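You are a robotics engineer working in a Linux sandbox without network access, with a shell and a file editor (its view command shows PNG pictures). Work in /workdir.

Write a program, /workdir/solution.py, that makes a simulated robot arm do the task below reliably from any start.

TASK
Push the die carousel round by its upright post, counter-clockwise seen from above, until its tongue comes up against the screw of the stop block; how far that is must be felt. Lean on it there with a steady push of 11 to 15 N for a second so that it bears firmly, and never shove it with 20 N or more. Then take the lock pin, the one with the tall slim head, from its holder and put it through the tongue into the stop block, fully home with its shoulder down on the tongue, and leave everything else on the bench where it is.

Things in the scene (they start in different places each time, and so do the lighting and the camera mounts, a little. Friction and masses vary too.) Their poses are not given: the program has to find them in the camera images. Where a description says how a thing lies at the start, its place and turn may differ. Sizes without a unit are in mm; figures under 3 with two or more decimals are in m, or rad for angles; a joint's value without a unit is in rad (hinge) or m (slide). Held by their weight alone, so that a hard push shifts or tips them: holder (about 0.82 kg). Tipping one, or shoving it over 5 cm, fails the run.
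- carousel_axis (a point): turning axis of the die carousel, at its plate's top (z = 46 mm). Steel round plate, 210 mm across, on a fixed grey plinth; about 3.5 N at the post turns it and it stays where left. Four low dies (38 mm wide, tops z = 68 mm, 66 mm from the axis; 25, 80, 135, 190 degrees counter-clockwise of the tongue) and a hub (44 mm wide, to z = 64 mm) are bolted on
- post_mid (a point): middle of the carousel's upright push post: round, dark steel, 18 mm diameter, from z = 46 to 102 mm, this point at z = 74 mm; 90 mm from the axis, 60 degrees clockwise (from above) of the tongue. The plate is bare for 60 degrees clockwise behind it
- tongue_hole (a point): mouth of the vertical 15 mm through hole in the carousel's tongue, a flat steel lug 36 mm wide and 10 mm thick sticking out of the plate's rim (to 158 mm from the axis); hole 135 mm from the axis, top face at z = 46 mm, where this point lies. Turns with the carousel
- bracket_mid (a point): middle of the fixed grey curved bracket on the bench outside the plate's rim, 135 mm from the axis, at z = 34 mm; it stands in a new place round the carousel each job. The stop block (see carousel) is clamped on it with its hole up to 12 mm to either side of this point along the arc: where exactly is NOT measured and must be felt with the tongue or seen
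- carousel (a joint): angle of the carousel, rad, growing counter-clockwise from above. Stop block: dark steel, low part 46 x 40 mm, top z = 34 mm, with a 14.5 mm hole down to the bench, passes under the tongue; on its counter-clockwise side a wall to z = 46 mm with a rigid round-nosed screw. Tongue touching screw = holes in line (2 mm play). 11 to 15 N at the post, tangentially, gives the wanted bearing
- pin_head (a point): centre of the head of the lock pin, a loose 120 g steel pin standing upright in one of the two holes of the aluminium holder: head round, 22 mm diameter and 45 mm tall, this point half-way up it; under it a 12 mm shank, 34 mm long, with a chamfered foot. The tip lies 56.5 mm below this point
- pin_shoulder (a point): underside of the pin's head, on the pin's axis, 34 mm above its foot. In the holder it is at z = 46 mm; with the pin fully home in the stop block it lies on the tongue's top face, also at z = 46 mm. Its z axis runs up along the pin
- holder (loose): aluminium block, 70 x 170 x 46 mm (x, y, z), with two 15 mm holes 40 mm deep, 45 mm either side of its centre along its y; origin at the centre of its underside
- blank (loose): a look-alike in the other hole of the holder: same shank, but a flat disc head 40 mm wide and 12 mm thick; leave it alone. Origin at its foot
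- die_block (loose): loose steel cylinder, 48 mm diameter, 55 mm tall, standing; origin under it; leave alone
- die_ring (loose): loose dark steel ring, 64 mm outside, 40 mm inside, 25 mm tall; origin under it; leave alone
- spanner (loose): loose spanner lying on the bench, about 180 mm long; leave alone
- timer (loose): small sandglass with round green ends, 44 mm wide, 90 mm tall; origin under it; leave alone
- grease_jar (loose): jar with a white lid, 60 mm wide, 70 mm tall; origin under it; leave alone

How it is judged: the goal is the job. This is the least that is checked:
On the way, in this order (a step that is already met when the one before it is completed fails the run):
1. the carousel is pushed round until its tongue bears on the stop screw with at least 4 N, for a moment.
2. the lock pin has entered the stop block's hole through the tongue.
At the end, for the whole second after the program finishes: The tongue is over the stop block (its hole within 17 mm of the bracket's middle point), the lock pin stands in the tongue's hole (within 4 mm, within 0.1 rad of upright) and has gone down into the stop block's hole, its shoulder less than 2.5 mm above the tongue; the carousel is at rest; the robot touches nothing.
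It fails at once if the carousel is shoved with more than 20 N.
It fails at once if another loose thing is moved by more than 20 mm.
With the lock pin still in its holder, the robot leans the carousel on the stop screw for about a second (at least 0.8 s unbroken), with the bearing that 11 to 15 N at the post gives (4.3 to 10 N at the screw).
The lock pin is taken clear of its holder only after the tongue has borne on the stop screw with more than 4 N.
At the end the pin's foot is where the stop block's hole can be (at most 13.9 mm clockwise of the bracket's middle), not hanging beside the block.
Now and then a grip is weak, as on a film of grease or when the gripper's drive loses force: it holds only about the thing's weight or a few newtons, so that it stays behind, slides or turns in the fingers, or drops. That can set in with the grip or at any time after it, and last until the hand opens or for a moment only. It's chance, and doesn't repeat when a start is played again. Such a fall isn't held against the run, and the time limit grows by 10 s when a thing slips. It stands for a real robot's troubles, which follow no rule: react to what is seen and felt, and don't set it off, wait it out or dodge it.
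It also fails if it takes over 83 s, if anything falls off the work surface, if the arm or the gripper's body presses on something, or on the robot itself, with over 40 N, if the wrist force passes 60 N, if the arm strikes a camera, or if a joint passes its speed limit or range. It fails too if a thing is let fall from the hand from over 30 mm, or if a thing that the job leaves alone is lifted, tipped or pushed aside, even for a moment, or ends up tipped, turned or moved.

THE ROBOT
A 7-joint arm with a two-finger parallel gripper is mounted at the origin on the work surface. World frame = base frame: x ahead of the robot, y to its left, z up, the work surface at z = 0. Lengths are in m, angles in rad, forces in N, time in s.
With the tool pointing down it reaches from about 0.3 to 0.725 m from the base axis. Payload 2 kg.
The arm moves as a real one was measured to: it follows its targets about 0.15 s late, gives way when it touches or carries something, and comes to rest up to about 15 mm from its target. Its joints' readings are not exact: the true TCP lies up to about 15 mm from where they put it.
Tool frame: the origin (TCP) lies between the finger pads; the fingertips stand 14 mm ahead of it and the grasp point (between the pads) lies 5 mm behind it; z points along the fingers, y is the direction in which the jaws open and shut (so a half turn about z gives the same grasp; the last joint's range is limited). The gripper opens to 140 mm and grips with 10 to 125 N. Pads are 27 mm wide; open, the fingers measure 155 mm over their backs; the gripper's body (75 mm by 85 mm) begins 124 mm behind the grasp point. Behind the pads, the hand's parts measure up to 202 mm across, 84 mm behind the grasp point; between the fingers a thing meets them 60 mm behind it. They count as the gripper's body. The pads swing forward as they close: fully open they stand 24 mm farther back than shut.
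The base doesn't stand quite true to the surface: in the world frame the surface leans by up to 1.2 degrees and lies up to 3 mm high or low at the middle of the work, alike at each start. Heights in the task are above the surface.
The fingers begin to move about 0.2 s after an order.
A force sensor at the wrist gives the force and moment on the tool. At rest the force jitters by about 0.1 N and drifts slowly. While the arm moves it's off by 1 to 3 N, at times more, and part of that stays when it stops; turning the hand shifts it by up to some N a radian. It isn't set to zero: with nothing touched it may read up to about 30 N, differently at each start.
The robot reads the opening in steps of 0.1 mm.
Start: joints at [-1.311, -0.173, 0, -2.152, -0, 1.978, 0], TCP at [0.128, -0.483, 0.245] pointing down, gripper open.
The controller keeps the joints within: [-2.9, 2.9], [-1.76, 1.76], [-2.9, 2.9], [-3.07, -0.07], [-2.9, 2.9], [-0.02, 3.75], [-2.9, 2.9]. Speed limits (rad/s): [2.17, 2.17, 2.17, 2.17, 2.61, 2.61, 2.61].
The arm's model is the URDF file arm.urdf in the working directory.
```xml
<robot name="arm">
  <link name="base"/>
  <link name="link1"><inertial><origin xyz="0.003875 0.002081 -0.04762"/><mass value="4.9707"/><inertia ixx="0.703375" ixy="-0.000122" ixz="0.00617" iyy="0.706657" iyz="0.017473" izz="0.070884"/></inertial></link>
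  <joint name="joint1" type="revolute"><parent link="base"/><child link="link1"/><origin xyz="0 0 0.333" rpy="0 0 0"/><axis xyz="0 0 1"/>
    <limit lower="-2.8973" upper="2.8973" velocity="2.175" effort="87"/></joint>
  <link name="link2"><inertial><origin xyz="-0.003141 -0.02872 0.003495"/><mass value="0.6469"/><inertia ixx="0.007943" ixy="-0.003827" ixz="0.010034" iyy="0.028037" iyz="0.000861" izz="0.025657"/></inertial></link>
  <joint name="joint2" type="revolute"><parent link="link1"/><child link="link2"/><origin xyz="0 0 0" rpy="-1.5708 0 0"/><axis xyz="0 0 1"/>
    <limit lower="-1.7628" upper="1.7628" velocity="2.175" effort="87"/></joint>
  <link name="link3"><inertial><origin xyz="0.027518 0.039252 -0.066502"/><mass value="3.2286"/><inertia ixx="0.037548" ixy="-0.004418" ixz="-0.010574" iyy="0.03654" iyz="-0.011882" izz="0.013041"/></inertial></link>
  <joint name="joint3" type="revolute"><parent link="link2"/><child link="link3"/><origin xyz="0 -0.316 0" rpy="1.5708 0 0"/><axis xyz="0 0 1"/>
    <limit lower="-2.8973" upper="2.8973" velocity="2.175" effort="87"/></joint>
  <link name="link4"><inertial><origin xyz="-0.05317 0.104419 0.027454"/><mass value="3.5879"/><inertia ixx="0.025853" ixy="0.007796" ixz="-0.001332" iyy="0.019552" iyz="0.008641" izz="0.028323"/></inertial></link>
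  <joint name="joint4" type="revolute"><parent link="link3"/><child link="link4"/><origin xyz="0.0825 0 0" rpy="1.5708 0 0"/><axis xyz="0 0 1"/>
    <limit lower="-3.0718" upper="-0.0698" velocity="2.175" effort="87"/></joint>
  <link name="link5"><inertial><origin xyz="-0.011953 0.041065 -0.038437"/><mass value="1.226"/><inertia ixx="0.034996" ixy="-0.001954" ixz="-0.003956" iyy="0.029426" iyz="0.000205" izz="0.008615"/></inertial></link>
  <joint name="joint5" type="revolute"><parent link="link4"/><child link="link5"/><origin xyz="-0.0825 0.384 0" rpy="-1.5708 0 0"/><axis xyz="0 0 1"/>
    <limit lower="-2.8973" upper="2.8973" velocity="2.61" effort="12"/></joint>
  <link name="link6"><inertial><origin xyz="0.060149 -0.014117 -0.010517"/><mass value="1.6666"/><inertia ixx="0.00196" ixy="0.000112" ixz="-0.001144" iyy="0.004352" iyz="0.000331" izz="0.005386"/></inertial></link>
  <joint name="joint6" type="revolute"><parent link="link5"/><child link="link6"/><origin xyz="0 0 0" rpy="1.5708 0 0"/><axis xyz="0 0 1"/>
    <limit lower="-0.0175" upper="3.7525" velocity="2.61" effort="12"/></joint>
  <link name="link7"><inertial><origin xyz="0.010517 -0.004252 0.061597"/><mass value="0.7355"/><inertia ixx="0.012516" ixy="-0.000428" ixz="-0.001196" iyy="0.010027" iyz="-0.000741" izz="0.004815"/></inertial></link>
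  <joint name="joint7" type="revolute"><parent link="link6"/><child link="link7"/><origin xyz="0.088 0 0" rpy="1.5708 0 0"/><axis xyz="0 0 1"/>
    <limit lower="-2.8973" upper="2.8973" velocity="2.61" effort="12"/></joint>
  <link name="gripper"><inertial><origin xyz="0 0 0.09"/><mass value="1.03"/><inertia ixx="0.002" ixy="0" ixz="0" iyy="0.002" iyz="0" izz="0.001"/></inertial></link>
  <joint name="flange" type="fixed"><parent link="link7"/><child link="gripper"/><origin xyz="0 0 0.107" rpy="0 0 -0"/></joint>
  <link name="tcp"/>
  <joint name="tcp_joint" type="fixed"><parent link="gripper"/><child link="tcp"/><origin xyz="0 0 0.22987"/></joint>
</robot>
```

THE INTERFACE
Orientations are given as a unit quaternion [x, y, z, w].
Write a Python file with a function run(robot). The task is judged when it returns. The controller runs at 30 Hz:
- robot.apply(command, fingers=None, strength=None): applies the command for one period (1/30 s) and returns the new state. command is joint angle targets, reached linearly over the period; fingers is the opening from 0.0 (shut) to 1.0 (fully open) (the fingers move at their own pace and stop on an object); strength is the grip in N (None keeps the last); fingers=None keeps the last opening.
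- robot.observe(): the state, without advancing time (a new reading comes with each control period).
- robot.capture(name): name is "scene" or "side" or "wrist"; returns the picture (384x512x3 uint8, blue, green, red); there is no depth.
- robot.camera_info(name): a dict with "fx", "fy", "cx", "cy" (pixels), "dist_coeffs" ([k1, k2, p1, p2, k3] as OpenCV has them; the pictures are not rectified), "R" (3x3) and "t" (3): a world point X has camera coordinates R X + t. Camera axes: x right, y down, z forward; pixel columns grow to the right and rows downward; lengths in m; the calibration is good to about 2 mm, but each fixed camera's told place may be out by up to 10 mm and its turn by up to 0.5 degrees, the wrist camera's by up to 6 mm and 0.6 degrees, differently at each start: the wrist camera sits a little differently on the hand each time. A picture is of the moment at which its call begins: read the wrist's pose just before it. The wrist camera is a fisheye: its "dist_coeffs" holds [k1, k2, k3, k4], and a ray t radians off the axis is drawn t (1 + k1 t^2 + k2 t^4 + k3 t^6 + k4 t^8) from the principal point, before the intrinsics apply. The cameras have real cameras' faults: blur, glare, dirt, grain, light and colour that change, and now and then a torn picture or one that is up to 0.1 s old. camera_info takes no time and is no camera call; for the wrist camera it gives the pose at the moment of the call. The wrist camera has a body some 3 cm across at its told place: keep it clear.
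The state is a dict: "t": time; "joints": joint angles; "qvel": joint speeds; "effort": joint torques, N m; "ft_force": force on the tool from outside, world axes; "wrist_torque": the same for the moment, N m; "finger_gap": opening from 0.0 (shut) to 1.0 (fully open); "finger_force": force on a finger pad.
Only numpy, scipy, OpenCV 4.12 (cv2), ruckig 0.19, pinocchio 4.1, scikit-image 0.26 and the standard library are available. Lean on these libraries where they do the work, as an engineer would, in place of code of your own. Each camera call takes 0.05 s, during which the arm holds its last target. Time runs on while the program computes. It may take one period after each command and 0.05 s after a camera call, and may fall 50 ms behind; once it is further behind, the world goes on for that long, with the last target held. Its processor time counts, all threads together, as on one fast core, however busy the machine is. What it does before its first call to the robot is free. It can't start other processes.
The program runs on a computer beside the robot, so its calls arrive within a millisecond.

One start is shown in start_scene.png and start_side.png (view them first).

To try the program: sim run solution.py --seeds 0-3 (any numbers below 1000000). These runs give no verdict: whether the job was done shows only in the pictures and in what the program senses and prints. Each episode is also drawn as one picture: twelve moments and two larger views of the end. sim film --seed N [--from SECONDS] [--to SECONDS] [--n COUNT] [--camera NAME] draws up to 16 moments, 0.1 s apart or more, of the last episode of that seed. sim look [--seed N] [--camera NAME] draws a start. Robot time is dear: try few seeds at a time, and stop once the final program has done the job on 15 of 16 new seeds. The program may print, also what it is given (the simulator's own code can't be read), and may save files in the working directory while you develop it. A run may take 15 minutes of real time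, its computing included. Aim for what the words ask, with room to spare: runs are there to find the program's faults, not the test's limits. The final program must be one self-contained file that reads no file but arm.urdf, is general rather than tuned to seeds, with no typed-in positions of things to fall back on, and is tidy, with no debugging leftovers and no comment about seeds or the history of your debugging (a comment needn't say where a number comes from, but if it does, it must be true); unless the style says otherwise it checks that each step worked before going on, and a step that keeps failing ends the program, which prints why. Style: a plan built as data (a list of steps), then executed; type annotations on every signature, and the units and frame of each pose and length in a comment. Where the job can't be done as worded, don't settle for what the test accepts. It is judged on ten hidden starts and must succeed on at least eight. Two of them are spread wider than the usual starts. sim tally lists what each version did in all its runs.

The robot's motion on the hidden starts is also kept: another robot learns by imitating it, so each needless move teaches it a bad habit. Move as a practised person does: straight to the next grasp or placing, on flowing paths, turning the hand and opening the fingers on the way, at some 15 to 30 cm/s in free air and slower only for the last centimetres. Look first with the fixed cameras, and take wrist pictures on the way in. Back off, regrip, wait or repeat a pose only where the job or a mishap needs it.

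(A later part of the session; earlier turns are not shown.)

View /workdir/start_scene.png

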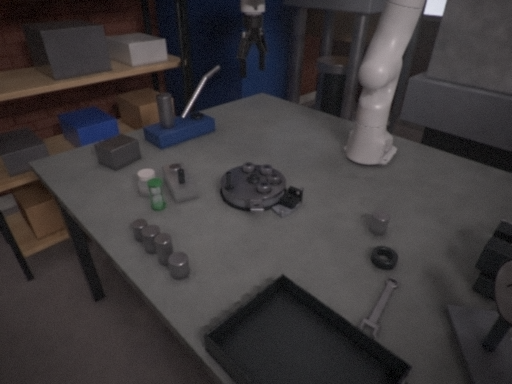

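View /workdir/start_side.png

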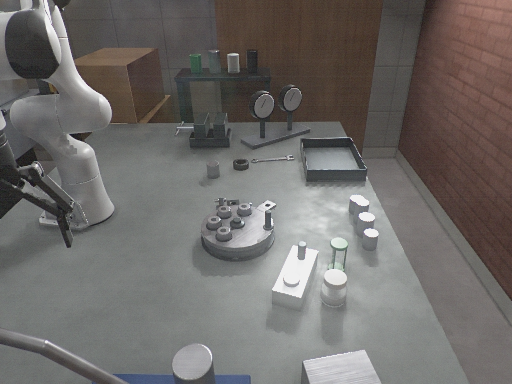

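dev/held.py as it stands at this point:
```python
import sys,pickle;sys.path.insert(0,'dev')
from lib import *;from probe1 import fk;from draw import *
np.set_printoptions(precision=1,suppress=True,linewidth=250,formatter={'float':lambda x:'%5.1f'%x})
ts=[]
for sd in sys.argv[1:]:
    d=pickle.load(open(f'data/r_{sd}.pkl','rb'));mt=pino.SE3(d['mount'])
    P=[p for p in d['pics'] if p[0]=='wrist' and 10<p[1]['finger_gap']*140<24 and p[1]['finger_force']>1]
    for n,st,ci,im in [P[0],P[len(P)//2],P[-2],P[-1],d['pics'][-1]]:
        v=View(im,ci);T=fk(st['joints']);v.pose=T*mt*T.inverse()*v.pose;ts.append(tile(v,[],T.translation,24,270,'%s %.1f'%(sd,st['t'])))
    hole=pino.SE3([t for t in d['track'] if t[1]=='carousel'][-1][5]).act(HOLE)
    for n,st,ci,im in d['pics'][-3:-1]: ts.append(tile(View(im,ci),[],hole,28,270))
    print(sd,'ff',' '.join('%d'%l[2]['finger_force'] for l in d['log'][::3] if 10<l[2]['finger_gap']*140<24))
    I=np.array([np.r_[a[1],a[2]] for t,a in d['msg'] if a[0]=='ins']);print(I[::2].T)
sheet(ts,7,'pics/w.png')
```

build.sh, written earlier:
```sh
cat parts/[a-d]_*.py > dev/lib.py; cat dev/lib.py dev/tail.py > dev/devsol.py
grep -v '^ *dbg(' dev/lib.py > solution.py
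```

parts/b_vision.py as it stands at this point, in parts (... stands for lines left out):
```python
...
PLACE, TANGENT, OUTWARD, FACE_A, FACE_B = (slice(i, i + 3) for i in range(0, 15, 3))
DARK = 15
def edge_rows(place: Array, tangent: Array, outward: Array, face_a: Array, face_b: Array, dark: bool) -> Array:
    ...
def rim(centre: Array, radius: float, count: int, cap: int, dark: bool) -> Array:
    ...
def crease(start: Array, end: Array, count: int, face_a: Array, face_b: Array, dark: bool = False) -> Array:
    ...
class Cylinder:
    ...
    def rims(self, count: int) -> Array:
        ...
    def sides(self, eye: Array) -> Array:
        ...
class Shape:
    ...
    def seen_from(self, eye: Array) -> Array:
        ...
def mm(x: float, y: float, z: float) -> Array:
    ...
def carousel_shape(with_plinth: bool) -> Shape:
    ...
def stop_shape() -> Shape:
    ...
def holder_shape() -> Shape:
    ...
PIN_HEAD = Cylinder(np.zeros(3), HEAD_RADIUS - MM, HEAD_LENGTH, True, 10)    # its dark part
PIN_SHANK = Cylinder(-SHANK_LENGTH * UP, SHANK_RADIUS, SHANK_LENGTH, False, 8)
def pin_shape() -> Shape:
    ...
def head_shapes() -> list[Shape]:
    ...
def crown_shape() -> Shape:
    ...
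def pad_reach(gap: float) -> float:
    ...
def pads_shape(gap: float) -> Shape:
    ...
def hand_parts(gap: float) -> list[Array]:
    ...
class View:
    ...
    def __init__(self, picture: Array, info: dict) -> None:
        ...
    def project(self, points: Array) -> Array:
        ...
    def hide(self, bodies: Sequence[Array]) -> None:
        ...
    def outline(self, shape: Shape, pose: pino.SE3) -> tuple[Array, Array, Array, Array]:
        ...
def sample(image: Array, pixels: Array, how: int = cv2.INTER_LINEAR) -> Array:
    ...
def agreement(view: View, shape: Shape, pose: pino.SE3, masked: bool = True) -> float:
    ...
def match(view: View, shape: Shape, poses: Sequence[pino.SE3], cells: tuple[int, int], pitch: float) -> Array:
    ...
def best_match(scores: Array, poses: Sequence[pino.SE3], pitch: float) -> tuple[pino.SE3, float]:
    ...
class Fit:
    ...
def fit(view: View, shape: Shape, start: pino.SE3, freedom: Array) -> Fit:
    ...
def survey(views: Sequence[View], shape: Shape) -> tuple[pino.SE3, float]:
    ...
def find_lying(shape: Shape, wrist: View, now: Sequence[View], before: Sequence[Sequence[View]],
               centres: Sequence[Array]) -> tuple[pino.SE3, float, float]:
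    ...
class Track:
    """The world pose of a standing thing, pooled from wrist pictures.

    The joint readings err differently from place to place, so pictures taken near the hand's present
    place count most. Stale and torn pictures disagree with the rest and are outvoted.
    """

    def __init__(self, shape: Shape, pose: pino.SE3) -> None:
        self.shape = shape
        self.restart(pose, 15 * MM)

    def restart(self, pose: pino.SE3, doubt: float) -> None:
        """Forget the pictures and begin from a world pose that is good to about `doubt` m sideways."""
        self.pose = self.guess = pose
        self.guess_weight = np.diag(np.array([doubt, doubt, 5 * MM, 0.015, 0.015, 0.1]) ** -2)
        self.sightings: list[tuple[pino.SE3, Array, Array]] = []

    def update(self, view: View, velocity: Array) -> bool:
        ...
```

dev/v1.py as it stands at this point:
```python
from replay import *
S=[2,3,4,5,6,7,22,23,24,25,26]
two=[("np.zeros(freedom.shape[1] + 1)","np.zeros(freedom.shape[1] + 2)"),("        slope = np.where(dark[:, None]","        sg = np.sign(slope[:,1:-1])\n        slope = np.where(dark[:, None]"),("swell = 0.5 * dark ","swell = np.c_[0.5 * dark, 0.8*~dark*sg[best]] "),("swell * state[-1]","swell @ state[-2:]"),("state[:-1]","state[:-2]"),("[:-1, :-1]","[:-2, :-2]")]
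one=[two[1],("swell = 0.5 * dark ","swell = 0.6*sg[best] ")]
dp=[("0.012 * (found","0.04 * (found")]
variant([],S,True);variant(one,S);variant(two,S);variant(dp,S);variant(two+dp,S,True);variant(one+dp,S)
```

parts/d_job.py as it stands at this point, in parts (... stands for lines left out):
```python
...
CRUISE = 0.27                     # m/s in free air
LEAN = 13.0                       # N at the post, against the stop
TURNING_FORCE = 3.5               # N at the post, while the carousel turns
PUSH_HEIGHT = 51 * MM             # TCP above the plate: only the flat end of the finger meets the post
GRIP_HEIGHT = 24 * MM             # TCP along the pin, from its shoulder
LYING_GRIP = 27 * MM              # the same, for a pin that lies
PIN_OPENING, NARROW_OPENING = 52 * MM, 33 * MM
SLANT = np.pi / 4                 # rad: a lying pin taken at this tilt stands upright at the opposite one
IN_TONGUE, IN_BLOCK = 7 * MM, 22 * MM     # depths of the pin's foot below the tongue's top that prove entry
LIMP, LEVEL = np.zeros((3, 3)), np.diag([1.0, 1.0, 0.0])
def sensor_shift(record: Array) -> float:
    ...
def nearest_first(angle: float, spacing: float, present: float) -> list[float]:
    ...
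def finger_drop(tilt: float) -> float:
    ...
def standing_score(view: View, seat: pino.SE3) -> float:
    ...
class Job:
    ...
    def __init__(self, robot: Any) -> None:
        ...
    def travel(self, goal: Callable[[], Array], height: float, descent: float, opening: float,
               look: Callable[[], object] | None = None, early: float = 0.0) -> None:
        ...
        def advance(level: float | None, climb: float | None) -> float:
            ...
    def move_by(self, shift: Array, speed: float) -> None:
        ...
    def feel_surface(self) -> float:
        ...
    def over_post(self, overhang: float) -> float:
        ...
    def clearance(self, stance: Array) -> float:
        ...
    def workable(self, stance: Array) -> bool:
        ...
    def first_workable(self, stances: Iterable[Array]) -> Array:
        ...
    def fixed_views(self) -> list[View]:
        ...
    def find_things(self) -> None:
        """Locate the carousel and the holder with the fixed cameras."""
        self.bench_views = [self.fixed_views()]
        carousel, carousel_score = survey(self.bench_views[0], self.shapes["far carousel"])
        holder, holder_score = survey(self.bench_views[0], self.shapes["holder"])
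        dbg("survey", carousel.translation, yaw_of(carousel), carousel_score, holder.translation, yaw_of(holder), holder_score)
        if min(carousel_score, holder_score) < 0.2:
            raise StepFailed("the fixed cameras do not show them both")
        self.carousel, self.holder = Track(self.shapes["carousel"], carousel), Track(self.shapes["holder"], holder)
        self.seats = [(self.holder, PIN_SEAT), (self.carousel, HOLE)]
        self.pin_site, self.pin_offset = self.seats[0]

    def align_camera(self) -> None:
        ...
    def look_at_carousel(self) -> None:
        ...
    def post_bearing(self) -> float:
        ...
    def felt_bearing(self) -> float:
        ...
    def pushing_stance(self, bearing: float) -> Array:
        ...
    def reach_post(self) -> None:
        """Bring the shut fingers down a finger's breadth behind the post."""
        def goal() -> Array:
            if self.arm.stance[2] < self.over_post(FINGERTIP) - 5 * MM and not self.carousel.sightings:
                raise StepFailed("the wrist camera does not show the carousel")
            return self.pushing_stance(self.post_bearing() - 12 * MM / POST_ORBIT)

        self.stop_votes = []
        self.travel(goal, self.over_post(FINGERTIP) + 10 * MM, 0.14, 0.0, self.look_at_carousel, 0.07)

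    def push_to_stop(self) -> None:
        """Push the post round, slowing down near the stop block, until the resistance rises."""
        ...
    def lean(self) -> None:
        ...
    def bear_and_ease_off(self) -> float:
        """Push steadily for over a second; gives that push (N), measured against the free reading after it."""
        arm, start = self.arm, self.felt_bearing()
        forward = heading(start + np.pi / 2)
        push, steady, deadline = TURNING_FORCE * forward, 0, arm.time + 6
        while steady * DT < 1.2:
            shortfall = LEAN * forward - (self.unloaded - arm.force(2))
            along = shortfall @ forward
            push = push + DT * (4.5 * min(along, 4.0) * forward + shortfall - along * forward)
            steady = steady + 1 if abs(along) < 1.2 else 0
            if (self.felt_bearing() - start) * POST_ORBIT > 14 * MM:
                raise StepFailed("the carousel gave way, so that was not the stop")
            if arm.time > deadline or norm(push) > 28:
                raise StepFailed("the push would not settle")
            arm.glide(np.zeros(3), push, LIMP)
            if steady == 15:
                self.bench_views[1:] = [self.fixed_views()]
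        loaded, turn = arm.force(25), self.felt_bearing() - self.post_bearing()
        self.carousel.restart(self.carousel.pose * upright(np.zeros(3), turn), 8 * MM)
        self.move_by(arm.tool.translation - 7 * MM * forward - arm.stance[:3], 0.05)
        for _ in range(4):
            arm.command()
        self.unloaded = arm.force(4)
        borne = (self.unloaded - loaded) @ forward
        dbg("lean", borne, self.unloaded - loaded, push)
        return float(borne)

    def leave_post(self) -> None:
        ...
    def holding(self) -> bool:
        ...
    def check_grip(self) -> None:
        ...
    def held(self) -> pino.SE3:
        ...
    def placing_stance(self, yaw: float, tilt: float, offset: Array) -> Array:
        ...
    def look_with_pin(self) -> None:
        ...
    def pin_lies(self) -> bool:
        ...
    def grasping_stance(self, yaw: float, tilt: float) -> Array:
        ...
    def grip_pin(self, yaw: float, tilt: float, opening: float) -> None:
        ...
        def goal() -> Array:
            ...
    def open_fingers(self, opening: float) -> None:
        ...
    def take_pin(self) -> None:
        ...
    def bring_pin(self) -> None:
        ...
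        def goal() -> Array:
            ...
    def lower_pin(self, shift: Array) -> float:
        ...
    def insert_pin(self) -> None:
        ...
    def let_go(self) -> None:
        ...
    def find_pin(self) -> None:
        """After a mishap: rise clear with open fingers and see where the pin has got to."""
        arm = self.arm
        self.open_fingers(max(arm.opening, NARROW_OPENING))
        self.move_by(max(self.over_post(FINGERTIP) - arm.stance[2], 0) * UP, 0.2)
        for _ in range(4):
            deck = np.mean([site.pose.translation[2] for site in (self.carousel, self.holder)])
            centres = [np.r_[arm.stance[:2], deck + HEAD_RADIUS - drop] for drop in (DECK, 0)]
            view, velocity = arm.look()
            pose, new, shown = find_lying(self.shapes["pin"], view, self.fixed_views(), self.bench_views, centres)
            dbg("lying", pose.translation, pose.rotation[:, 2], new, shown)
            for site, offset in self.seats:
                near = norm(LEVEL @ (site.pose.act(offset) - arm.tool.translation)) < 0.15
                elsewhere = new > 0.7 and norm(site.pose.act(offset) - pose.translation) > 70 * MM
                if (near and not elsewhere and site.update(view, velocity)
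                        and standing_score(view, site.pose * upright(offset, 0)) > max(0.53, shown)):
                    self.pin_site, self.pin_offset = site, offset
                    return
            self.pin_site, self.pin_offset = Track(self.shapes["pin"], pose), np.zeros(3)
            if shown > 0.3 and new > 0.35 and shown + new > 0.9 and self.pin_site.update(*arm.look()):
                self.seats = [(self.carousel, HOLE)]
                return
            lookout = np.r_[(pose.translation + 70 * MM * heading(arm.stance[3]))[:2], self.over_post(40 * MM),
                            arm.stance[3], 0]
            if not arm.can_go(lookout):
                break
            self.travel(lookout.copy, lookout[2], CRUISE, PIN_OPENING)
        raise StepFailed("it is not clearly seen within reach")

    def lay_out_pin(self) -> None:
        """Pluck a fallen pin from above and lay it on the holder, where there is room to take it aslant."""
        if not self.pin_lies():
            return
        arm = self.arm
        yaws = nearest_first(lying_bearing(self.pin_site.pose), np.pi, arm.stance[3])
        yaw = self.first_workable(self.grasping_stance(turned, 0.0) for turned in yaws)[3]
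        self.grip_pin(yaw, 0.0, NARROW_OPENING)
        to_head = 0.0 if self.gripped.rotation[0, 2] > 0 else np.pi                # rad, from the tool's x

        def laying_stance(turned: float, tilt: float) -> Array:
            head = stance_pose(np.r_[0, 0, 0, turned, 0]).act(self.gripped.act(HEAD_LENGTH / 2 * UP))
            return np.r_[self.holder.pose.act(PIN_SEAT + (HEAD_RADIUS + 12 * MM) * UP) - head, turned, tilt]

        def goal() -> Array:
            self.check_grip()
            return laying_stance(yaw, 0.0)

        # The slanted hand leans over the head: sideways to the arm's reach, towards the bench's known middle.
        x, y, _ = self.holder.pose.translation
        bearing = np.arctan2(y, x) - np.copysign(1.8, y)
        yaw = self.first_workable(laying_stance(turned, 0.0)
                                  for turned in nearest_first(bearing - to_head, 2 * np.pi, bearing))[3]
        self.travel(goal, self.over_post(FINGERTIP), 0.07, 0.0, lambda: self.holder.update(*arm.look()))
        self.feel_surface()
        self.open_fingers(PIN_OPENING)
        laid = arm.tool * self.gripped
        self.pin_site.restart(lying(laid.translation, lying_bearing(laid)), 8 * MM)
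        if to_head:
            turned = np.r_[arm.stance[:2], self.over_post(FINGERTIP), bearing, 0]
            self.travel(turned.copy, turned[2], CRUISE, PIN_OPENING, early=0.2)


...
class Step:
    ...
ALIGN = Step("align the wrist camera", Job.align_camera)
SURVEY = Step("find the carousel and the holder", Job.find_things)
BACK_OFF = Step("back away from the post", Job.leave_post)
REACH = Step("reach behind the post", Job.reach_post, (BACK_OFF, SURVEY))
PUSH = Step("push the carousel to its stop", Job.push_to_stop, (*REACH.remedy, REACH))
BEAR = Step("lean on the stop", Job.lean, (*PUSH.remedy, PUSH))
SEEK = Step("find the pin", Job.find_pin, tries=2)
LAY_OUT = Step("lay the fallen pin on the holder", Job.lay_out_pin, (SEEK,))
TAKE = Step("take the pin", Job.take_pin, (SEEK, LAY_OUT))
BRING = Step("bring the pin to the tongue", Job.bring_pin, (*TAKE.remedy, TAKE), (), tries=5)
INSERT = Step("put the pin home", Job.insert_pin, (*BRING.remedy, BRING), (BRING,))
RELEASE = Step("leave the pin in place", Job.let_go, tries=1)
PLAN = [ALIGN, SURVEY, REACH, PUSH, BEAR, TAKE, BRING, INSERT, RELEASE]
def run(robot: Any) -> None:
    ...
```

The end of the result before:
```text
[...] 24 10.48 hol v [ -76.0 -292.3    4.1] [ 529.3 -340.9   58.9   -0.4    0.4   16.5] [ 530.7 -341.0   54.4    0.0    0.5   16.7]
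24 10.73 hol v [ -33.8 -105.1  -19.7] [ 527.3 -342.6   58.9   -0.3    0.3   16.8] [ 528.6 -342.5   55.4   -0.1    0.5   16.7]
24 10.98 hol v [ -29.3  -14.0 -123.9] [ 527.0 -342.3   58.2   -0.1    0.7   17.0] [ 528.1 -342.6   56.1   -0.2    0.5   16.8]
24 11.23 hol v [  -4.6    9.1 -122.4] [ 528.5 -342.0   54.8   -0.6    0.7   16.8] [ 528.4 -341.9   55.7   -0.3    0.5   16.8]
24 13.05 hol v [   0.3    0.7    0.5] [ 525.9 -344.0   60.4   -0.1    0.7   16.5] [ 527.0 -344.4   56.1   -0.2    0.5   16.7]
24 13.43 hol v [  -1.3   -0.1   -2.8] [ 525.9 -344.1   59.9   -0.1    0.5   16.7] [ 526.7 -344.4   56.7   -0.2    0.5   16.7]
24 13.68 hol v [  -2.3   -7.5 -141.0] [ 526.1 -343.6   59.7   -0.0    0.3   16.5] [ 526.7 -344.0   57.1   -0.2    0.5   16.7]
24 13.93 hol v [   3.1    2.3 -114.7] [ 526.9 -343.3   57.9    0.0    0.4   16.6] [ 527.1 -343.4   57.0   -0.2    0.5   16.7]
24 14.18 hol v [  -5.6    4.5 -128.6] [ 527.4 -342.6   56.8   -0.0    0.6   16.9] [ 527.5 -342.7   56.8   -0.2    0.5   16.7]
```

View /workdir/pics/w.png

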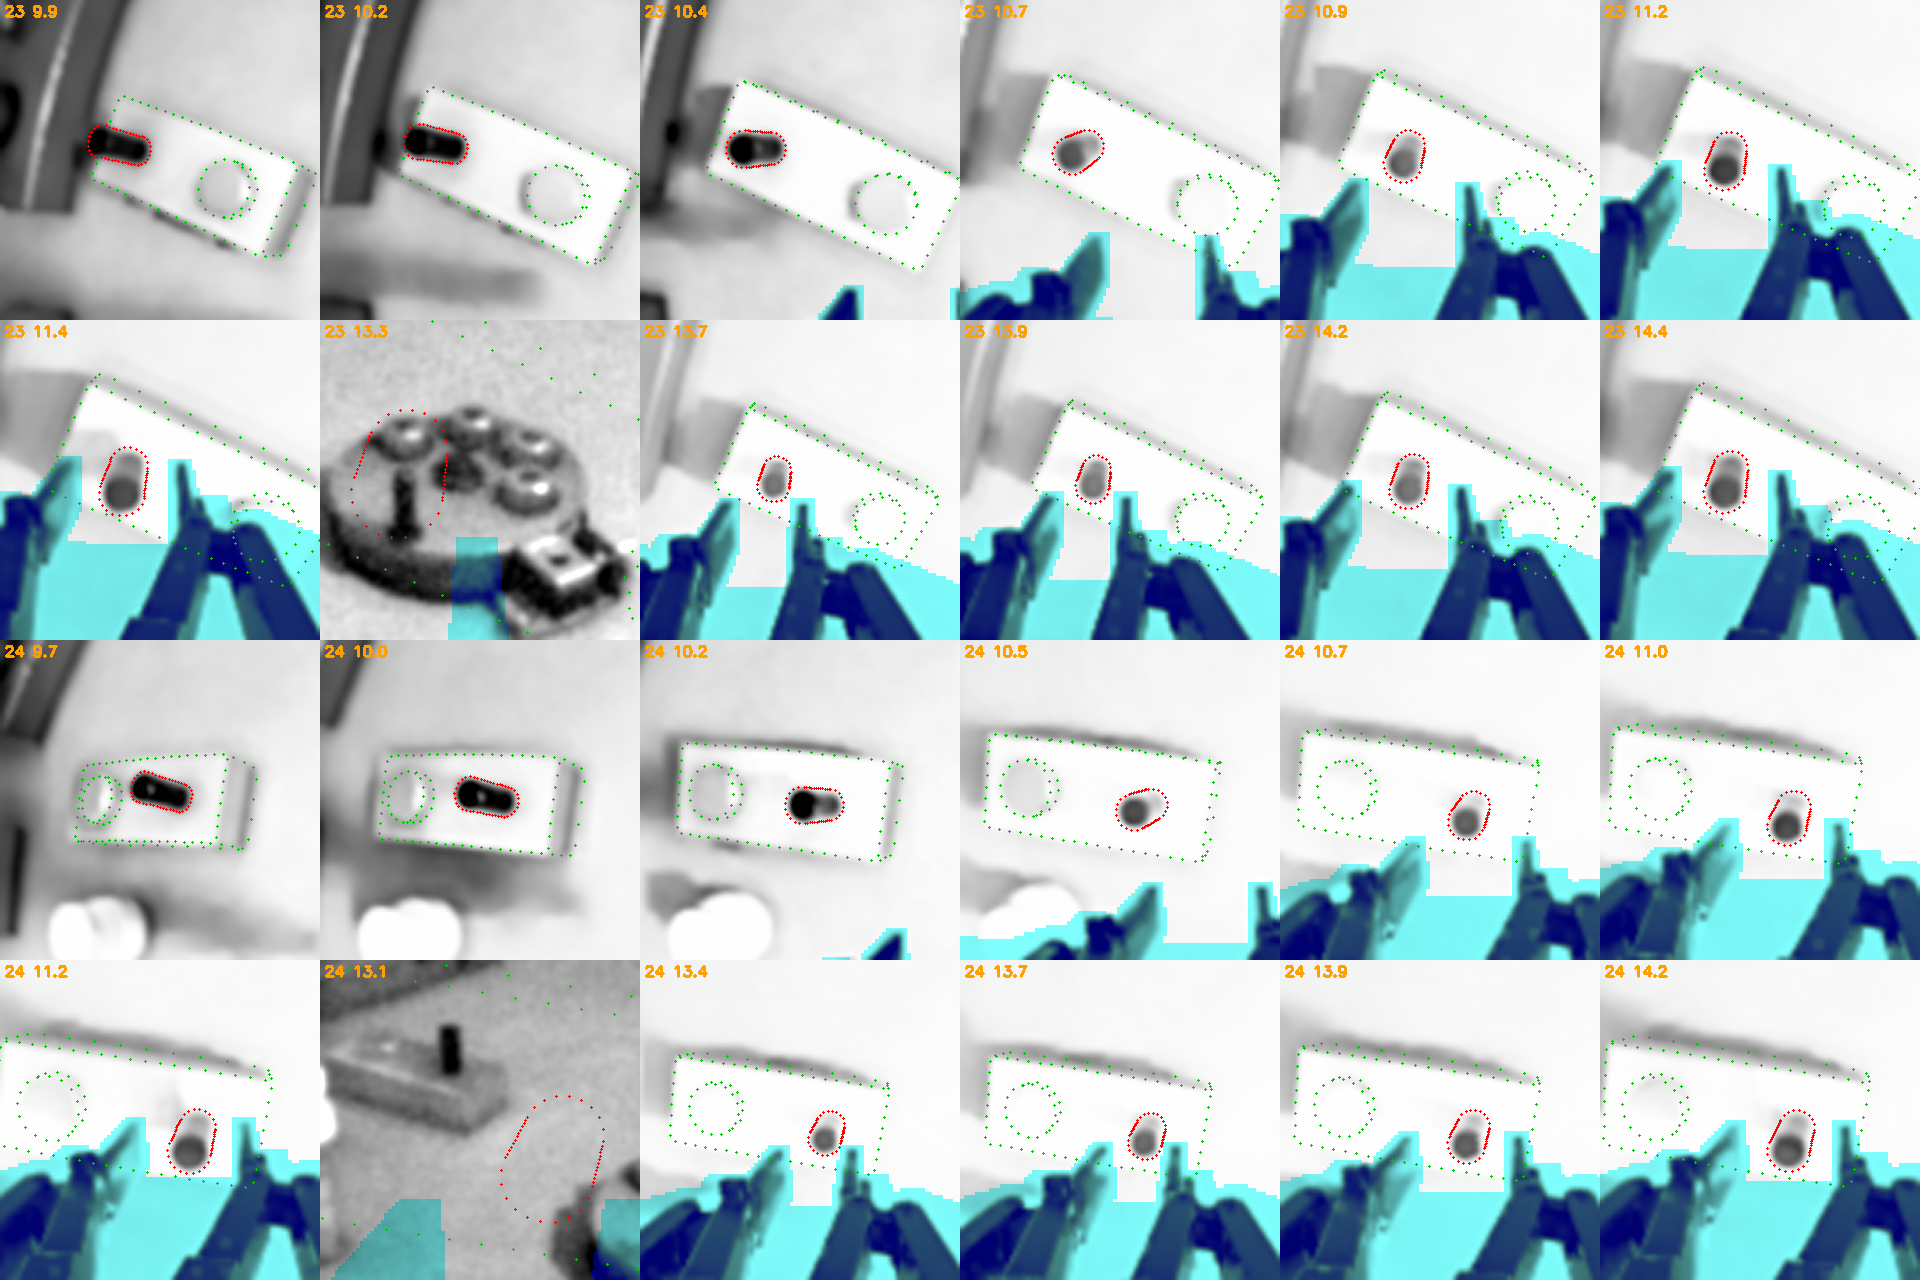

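```bash
cd /workdir; python3 - <<'E'
def between(s,a,b,new): i=s.index(a);j=s.index(b,i) if b else len(s);return s[:i]+new+s[j:]
def rep(s,a,b): assert a in s,a; return s.replace(a,b)
p='parts/b_vision.py';s=open(p).read()
s=between(s,"    def __init__(self, shape: Shape, pose","        self.sightings: list",'''    def __init__(self, shape: Shape, pose: pino.SE3, bloom: float) -> None:
        """`bloom` is the share by which glare may change the thing's apparent size, and so its distance."""
        self.shape, self.bloom = shape, bloom
        self.restart(pose, 15 * MM, 5 * MM)

    def restart(self, pose: pino.SE3, sideways: float, upwards: float) -> None:
        """Forget the pictures and begin from a world pose that is good to about these lengths (m)."""
        self.pose = self.guess = pose
        self.guess_weight = np.diag(np.array([sideways, sideways, upwards, 0.015, 0.015, 0.1]) ** -2)
''')
s=rep(s,"0.012 * (found","self.bloom * (found")
open(p,'w').write(s)
p='parts/d_job.py';s=open(p).read()
s=rep(s,'''        self.carousel, self.holder = Track(self.shapes["carousel"], carousel), Track(self.shapes["holder"], holder)
''','''        self.carousel = Track(self.shapes["carousel"], carousel, bloom=0.012)
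        self.holder = Track(self.shapes["holder"], holder, bloom=0.04)
''')
s=rep(s,'Track(self.shapes["pin"], pose)','Track(self.shapes["pin"], pose, bloom=0.04)')
s=rep(s,"turn), 8 * MM)","turn), 8 * MM, 3 * MM)")
s=rep(s,"lying_bearing(laid)), 8 * MM)","lying_bearing(laid)), 8 * MM, 2 * MM)")
s=rep(s,"self.look_at_carousel, 0.07)\n","""self.look_at_carousel, 0.07)
        level = np.r_[self.holder.pose.translation[:2], self.carousel.pose.translation[2]]     # they are equally high
        self.holder.restart(upright(level, yaw_of(self.holder.pose)), 15 * MM, 2 * MM)
""")
open(p,'w').write(s)
s=open('dev/replay.py').read()
s=s.replace("sv[2]));","sv[2]),.012);").replace("sv[5]));","sv[5]),.04);").replace(",.008)",",.008,.003);H.restart(m.upright(np.r_[sv[4][:2],C.pose.translation[2]],sv[5]),.015,.002)")
open('dev/replay.py','w').write(s)
s=open('dev/v1.py').read()
s=s[:s.index('dp=')]+'''r10=[("PIN_SEAT, HEAD_RADIUS,","PIN_SEAT, HEAD_RADIUS-MM,")]
variant([],S,True);variant(r10,S,True);variant(r10+one,S,True);variant(r10+two,S,True)
'''
open('dev/v1.py','w').write(s)
E
sh dev/build.sh; OMP_NUM_THREADS=1 python3 dev/v1.py | cut -c1-130; python3 dev/held.py 22 23 24 25 26 28 | grep -v ff
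```

View /workdir/pics/w.png

```text
[]
[[ -0.0   1.8   0.3   0.8   1.0   2.5   1.2   1.0  -0.5   3.5  -0.2]
 [ -0.7  -1.4  -1.1  -0.9  -1.0  -0.5  -0.5  -0.8  -1.4  -2.3  -2.1]
 [ -0.4   1.9  -0.3   1.0   1.6   3.4   1.8  -1.4  -0.7  -4.6   2.0]
 [  0.4   0.7   0.5   1.1   1.3  -0.4  -0.7  -0.1   1.7  -0.4   0.2]
 [ 45.3  44.9  44.9  44.3  44.8  45.5  46.4  47.9  48.2  44.6  44.2]
 [ 44.2  44.6  43.9  45.2  44.9  47.1  45.9  44.0  45.9  43.7  45.1]] [  1.0  -1.1   0.4] [  1.1   0.6   2.1]
[('PIN_SEAT, HEAD_RADIUS,', 'PIN_SEAT, HEAD_RADIUS-MM,')]
[[  0.0   1.8   0.3   0.8   1.0   2.5   1.2   1.0  -0.5   3.5  -0.1]
 [ -0.7  -1.4  -1.1  -0.9  -1.0  -0.5  -0.5  -0.8  -1.4  -2.3  -2.1]
 [ -0.4   1.9  -0.3   1.0   1.6   3.4   1.7  -1.5  -0.8  -4.6   2.0]
 [  0.4   0.7   0.5   1.1   1.2  -0.4  -0.8  -0.1   1.8  -0.4   0.2]
 [ 45.3  44.9  45.0  44.3  44.8  45.6  46.5  48.0  48.2  44.6  44.2]
 [ 44.2  44.6  43.9  45.2  44.9  47.1  45.9  44.0  45.9  43.7  45.1]] [  1.1  -1.1   0.4] [  1.1   0.6   2.1]
[('PIN_SEAT, HEAD_RADIUS,', 'PIN_SEAT, HEAD_RADIUS-MM,'), ('        slope = np.where(dark[:, None]', '        sg = np.sign(slope[:
[[ -0.5   0.9   0.2   0.7   1.1   2.6   0.8   1.7   0.0   3.5  -0.8]
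 [  0.2  -0.4  -0.1  -0.6  -0.1   0.6   0.3  -0.6  -1.9  -1.4  -0.8]
 [ -0.3   2.8   0.3   0.8   2.8   4.8   2.6   0.6   2.0  -4.8   2.8]
 [  0.3   1.5   0.7   1.3   0.7  -0.1  -0.5   1.1   2.1  -0.5   0.2]
 [ 46.5  45.9  46.1  44.4  45.3  46.0  47.2  46.0  45.4  45.7  45.4]
 [ 45.5  46.6  45.7  45.1  46.6  49.0  47.5  44.1  45.9  44.6  47.1]] [  0.9  -0.4   1.3] [  1.2   0.7   2.4]
[('PIN_SEAT, HEAD_RADIUS,', 'PIN_SEAT, HEAD_RADIUS-MM,'), ('np.zeros(freedom.shape[1] + 1)', 'np.zeros(freedom.shape[1] + 2)'), ('
[[  0.3   0.9   0.8   0.5   0.8   2.1   1.2   1.2  -0.1   1.3  -0.6]
 [ -0.6  -1.2  -0.7  -1.0  -0.9   0.3  -0.3  -1.0  -1.8  -2.2  -1.6]
 [ -0.6   0.4  -0.1   0.1   1.7   3.5   1.6  -0.6   2.0  -5.6   2.4]
 [  1.1  -0.3   0.1   1.3   1.7  -0.5  -1.0  -0.1   2.2  -0.0   0.4]
 [ 45.7  46.7  45.4  44.7  44.9  46.6  47.0  47.3  45.7  46.0  44.6]
 [ 44.3  44.9  44.6  44.7  45.1  48.3  46.3  44.2  46.3  44.1  45.8]] [  0.8  -1.0   0.4] [  0.7   0.7   2.3]
[[  1.2   1.0   1.5   0.5  -0.8  -1.1  -0.9  -0.5  -0.2   0.1   0.3   0.3   0.3   0.3   0.4   0.6   0.7   0.7   0.7   0.8   0.8   0.9   0.9   0.8   0.9]
 [  0.8   0.8   1.0   0.6   0.1  -0.1  -0.1  -0.1   0.0   0.1   0.2   0.2   0.2   0.2   0.2   0.3   0.3   0.3   0.2   0.2   0.2   0.2   0.1   0.1   0.1]
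 [-13.1  -9.4  -7.6  -6.2  -4.9  -3.5  -2.0  -0.5   1.0   2.5   4.0   5.5   7.1   8.7  11.0  13.6  16.2  18.8  21.5  24.0  26.5  28.5  30.0  31.3  32.5]
 [  0.1   0.6  -0.1  -0.1   0.4   0.4   0.3  -0.0  -0.0   0.2   0.1   0.1   0.4   0.1   0.4   0.4   0.5   0.3  -0.1   0.1  -0.1  -0.0   0.0   0.1   0.2]
 [ -0.1  -0.0  -0.2   0.1  -0.2  -0.2  -0.3  -0.3  -0.4  -0.2  -0.3  -0.0  -0.1   0.1   0.0  -0.1  -0.2   0.2   0.1  -0.2   0.2   0.1   0.1   0.0   0.2]
 [ -0.4   0.1   0.8   0.4   0.3   0.6   0.4   0.3   0.3   0.2   0.6   0.6   0.7   0.8   0.8   0.5   0.6   0.7   0.4   0.1   0.4   0.4   0.3   0.4   0.7]]
[[  0.9   1.2   1.6   1.0   1.5   1.7   1.7   1.8   1.8   1.8   1.8   1.8   1.9   1.9   2.0   2.1   2.1   2.2   2.3   2.3   2.4   2.2   2.2   2.3   2.4   2.4   2.4   2.4   2.4   2.5]
 [  0.1   0.3   0.3   0.2   0.1   0.1   0.0   0.0  -0.0  -0.1  -0.1  -0.1  -0.1  -0.1  -0.1  -0.1  -0.1  -0.1  -0.1  -0.1  -0.2  -0.1  -0.1  -0.1  -0.1  -0.1  -0.1  -0.1  -0.1  -0.1]
 [-12.0  -9.2  -8.0  -6.8  -5.4  -4.0  -3.1  -2.0  -0.8   0.8   2.3   3.9   5.4   6.8   8.3  10.4  12.9  15.5  18.1  20.7  23.1  24.4  24.4  24.3  24.3  24.4  24.4  24.4  24.4  24.4]
 [  0.1   0.5  -0.0  -1.0  -1.3  -0.8  -0.6  -0.6  -0.8  -0.9  -0.9  -1.0  -0.9  -0.9  -1.0  -0.9  -1.2  -1.0  -0.9  -0.8  -1.4  -3.3  -3.9  -2.5  -1.5  -1.9  -2.2  -2.3  -1.9  -1.3]
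 [ -0.1  -0.2  -0.1   0.2   0.3   0.2  -0.0  -0.0   0.1   0.4   0.3   0.2   0.1   0.1   0.1   0.3   0.1   0.5   0.3   0.4   0.4   0.4   0.1   0.4   0.4   0.3   0.3   0.3   0.3   0.3]
 [ -0.2   0.1   0.9   2.0   0.7   0.3   0.8   0.9   0.9   0.6   0.6   0.7   0.7   0.8   1.0   0.8   0.6   0.8   0.9   0.3   0.3   6.8   8.6   4.9   3.7   5.1   6.8   6.7   6.0   5.4]]
[[  0.3   0.6   0.7  -0.2  -0.8  -1.5  -1.3  -1.3  -1.3  -1.2  -1.2  -1.1  -1.1  -1.2  -1.4  -1.3  -1.2  -1.2  -1.2  -1.2  -1.2  -1.3  -1.8  -1.8  -1.8  -1.8  -1.8  -1.8  -1.8  -1.8  -1.8]
 [  0.4   0.2   0.2   0.1  -0.1   0.1   0.2   0.2   0.1   0.1   0.2   0.3   0.3   0.3   0.4   0.5   0.6   0.6   0.6   0.6   0.5   0.5   0.5   0.5   0.5   0.4   0.5   0.4   0.4   0.5   0.4]
 [-12.2  -8.9  -8.2  -7.4  -6.2  -4.9  -3.2  -1.5   0.0   1.4   2.7   3.9   5.1   6.4   7.9  10.2  12.7  15.3  18.1  20.7  23.0  25.4  25.3  25.3  25.3  25.3  25.3  25.3  25.3  25.3  25.3]
 [ -0.2  -0.2   0.3  -0.0   0.5   0.4   0.5   0.9   1.2   1.4   1.5   1.5   1.1   1.2   1.1   1.1   0.9   1.2   1.5   1.3   0.9  -1.9  -0.4  -0.7  -0.6  -0.6  -0.7  -0.7  -0.6  -0.7  -0.7]
 [  0.2   0.1  -0.0   0.2  -0.5  -0.5  -0.6  -0.8  -0.8  -0.8  -0.9  -0.9  -1.0  -1.2  -0.7  -1.0  -0.6  -0.8  -0.5  -0.8  -0.5  -0.7  -0.1  -0.3  -0.4  -0.4  -0.4  -0.4  -0.4  -0.4  -0.4]
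 [ -0.6  -0.5   1.7   0.6   0.6   0.7   0.6   0.7   0.8   0.4   0.5   0.8   0.6   1.2   1.3   0.5   0.5   0.9   0.7   0.2   0.5  10.6   5.2   6.1   5.7   5.5   5.5   5.5   5.5   5.5   5.5]]
[[ -0.1   0.6   1.4   0.5  -0.4  -0.9  -1.1  -1.0  -0.7  -0.4  -0.8  -0.8  -0.9  -0.8  -0.8  -0.8  -0.8  -1.1  -1.1  -1.1  -1.1  -1.2  -1.2  -1.2  -1.1  -1.1  -1.4]
 [  0.6   0.5  -0.0  -0.6  -0.7  -0.7  -0.6  -0.5  -0.4  -0.3  -0.1  -0.0  -0.0  -0.1  -0.0   0.0   0.0   0.0   0.0   0.0   0.0   0.0  -0.0  -0.1  -0.1  -0.0   0.0]
 [-11.7  -8.7  -7.8  -6.9  -5.6  -4.0  -2.2  -0.3   1.3   2.7   3.8   5.0   6.2   7.7  10.1  12.8  15.4  17.8  20.4  22.9  25.4  27.7  29.3  30.6  32.0  33.4  34.1]
 [ -0.2   0.5  -0.5  -0.2   0.1   0.3   0.3   0.5   0.2   0.3   0.4   0.4   0.3   0.3   0.7   0.8   0.7   0.7   0.7   0.4   0.5   0.7   0.2   0.4   0.5   0.6  -0.8]
 [  0.0  -0.3  -0.2   0.2   0.4   0.2   0.3   0.2   0.2   0.2  -0.1   0.1   0.1  -0.1  -0.2  -0.3  -0.3  -0.1  -0.2  -0.1  -0.2   0.1  -0.0   0.2   0.1   0.0   0.1]
 [ -0.5  -0.7   1.0   0.5   0.3   0.6   0.9   0.3   0.4   0.6   1.0   0.7   0.6   1.1   0.9   0.6   0.6   0.7   0.5   0.6   0.7   0.2   0.1   0.6   0.4   0.4   5.7]]
[[  0.7   0.6   1.3   0.4  -0.6  -0.9  -0.7  -0.4  -0.1   0.1  -0.4  -0.5  -0.6  -0.6  -0.6  -0.6  -0.6  -0.8  -0.9  -0.9  -0.9  -0.9  -0.9  -0.9  -0.9  -0.9  -0.9  -0.9]
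 [  0.6   0.5   0.3  -0.1  -0.2  -0.2  -0.2  -0.1  -0.1  -0.0  -0.0  -0.1  -0.1  -0.1  -0.1  -0.1  -0.1  -0.1  -0.1  -0.2  -0.2  -0.2  -0.2  -0.2  -0.2  -0.2  -0.2  -0.2]
 [-12.5  -9.1  -7.5  -6.2  -4.9  -3.7  -2.3  -1.0   0.4   1.7   2.8   3.9   5.3   6.6   8.2  10.6  13.1  15.7  18.3  20.6  22.6  24.5  26.4  27.9  29.1  30.4  31.8  33.2]
 [ -0.0   0.4  -0.4  -0.6  -0.2  -0.1  -0.2  -0.0  -0.3  -0.1   0.2   0.2   0.3  -0.0   0.2   0.2   0.2   0.2   0.4   0.3   0.2   0.1   0.2   0.1   0.2   0.0   0.4   0.1]
 [  0.0  -0.3  -0.2  -0.2  -0.4  -0.3  -0.2  -0.2  -0.6  -0.6  -0.6  -0.5  -0.3  -0.2   0.1  -0.2   0.0  -0.1   0.2  -0.2  -0.1  -0.1  -0.3  -0.3  -0.1   0.0   0.2  -0.2]
 [ -0.6   0.1   1.1   0.8   0.7   0.7   0.8   0.8   0.7   0.6   0.9   0.8   0.5   0.8   1.1   0.6   0.7   1.0   1.4   1.0   0.7   1.0   0.7   0.7   0.5   0.6   0.7   0.8]]
[[  0.1   0.3   0.5   0.2  -0.5  -1.1  -1.3  -1.1  -0.9  -1.0   0.3   0.3   0.1  -0.2  -0.2  -0.2  -1.7  -2.5]
 [  0.6   0.6   0.7   0.5   0.3   0.0  -0.1  -0.1  -0.0  -0.2  -0.6  -0.5  -0.5  -0.6  -0.6  -0.7  -0.9  -1.0]
 [-11.8  -9.3  -8.8  -7.9  -6.4  -5.2  -4.2  -3.4  -2.9  -3.1  34.4  34.6  34.7  35.5  37.7  40.5  42.0  42.3]
 [ -0.1  -0.2  -0.1  -0.4  -0.3  -0.3  -0.5  -0.4  -0.5  -1.8   0.5  -0.6  -1.2  -0.3  -0.3   0.1   0.7   0.1]
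 [  0.0   0.2  -0.1  -0.4  -0.6  -0.3  -0.3  -0.1   0.0   0.6   0.3   0.2  -0.0  -0.2   0.1  -0.3   0.1   0.4]
 [ -0.0  -0.0   1.4   1.4   1.6   1.4   1.8   2.0   3.1   8.2  -2.2   0.0   3.1   0.8  -1.0  -1.1  -0.2   2.3]]
```

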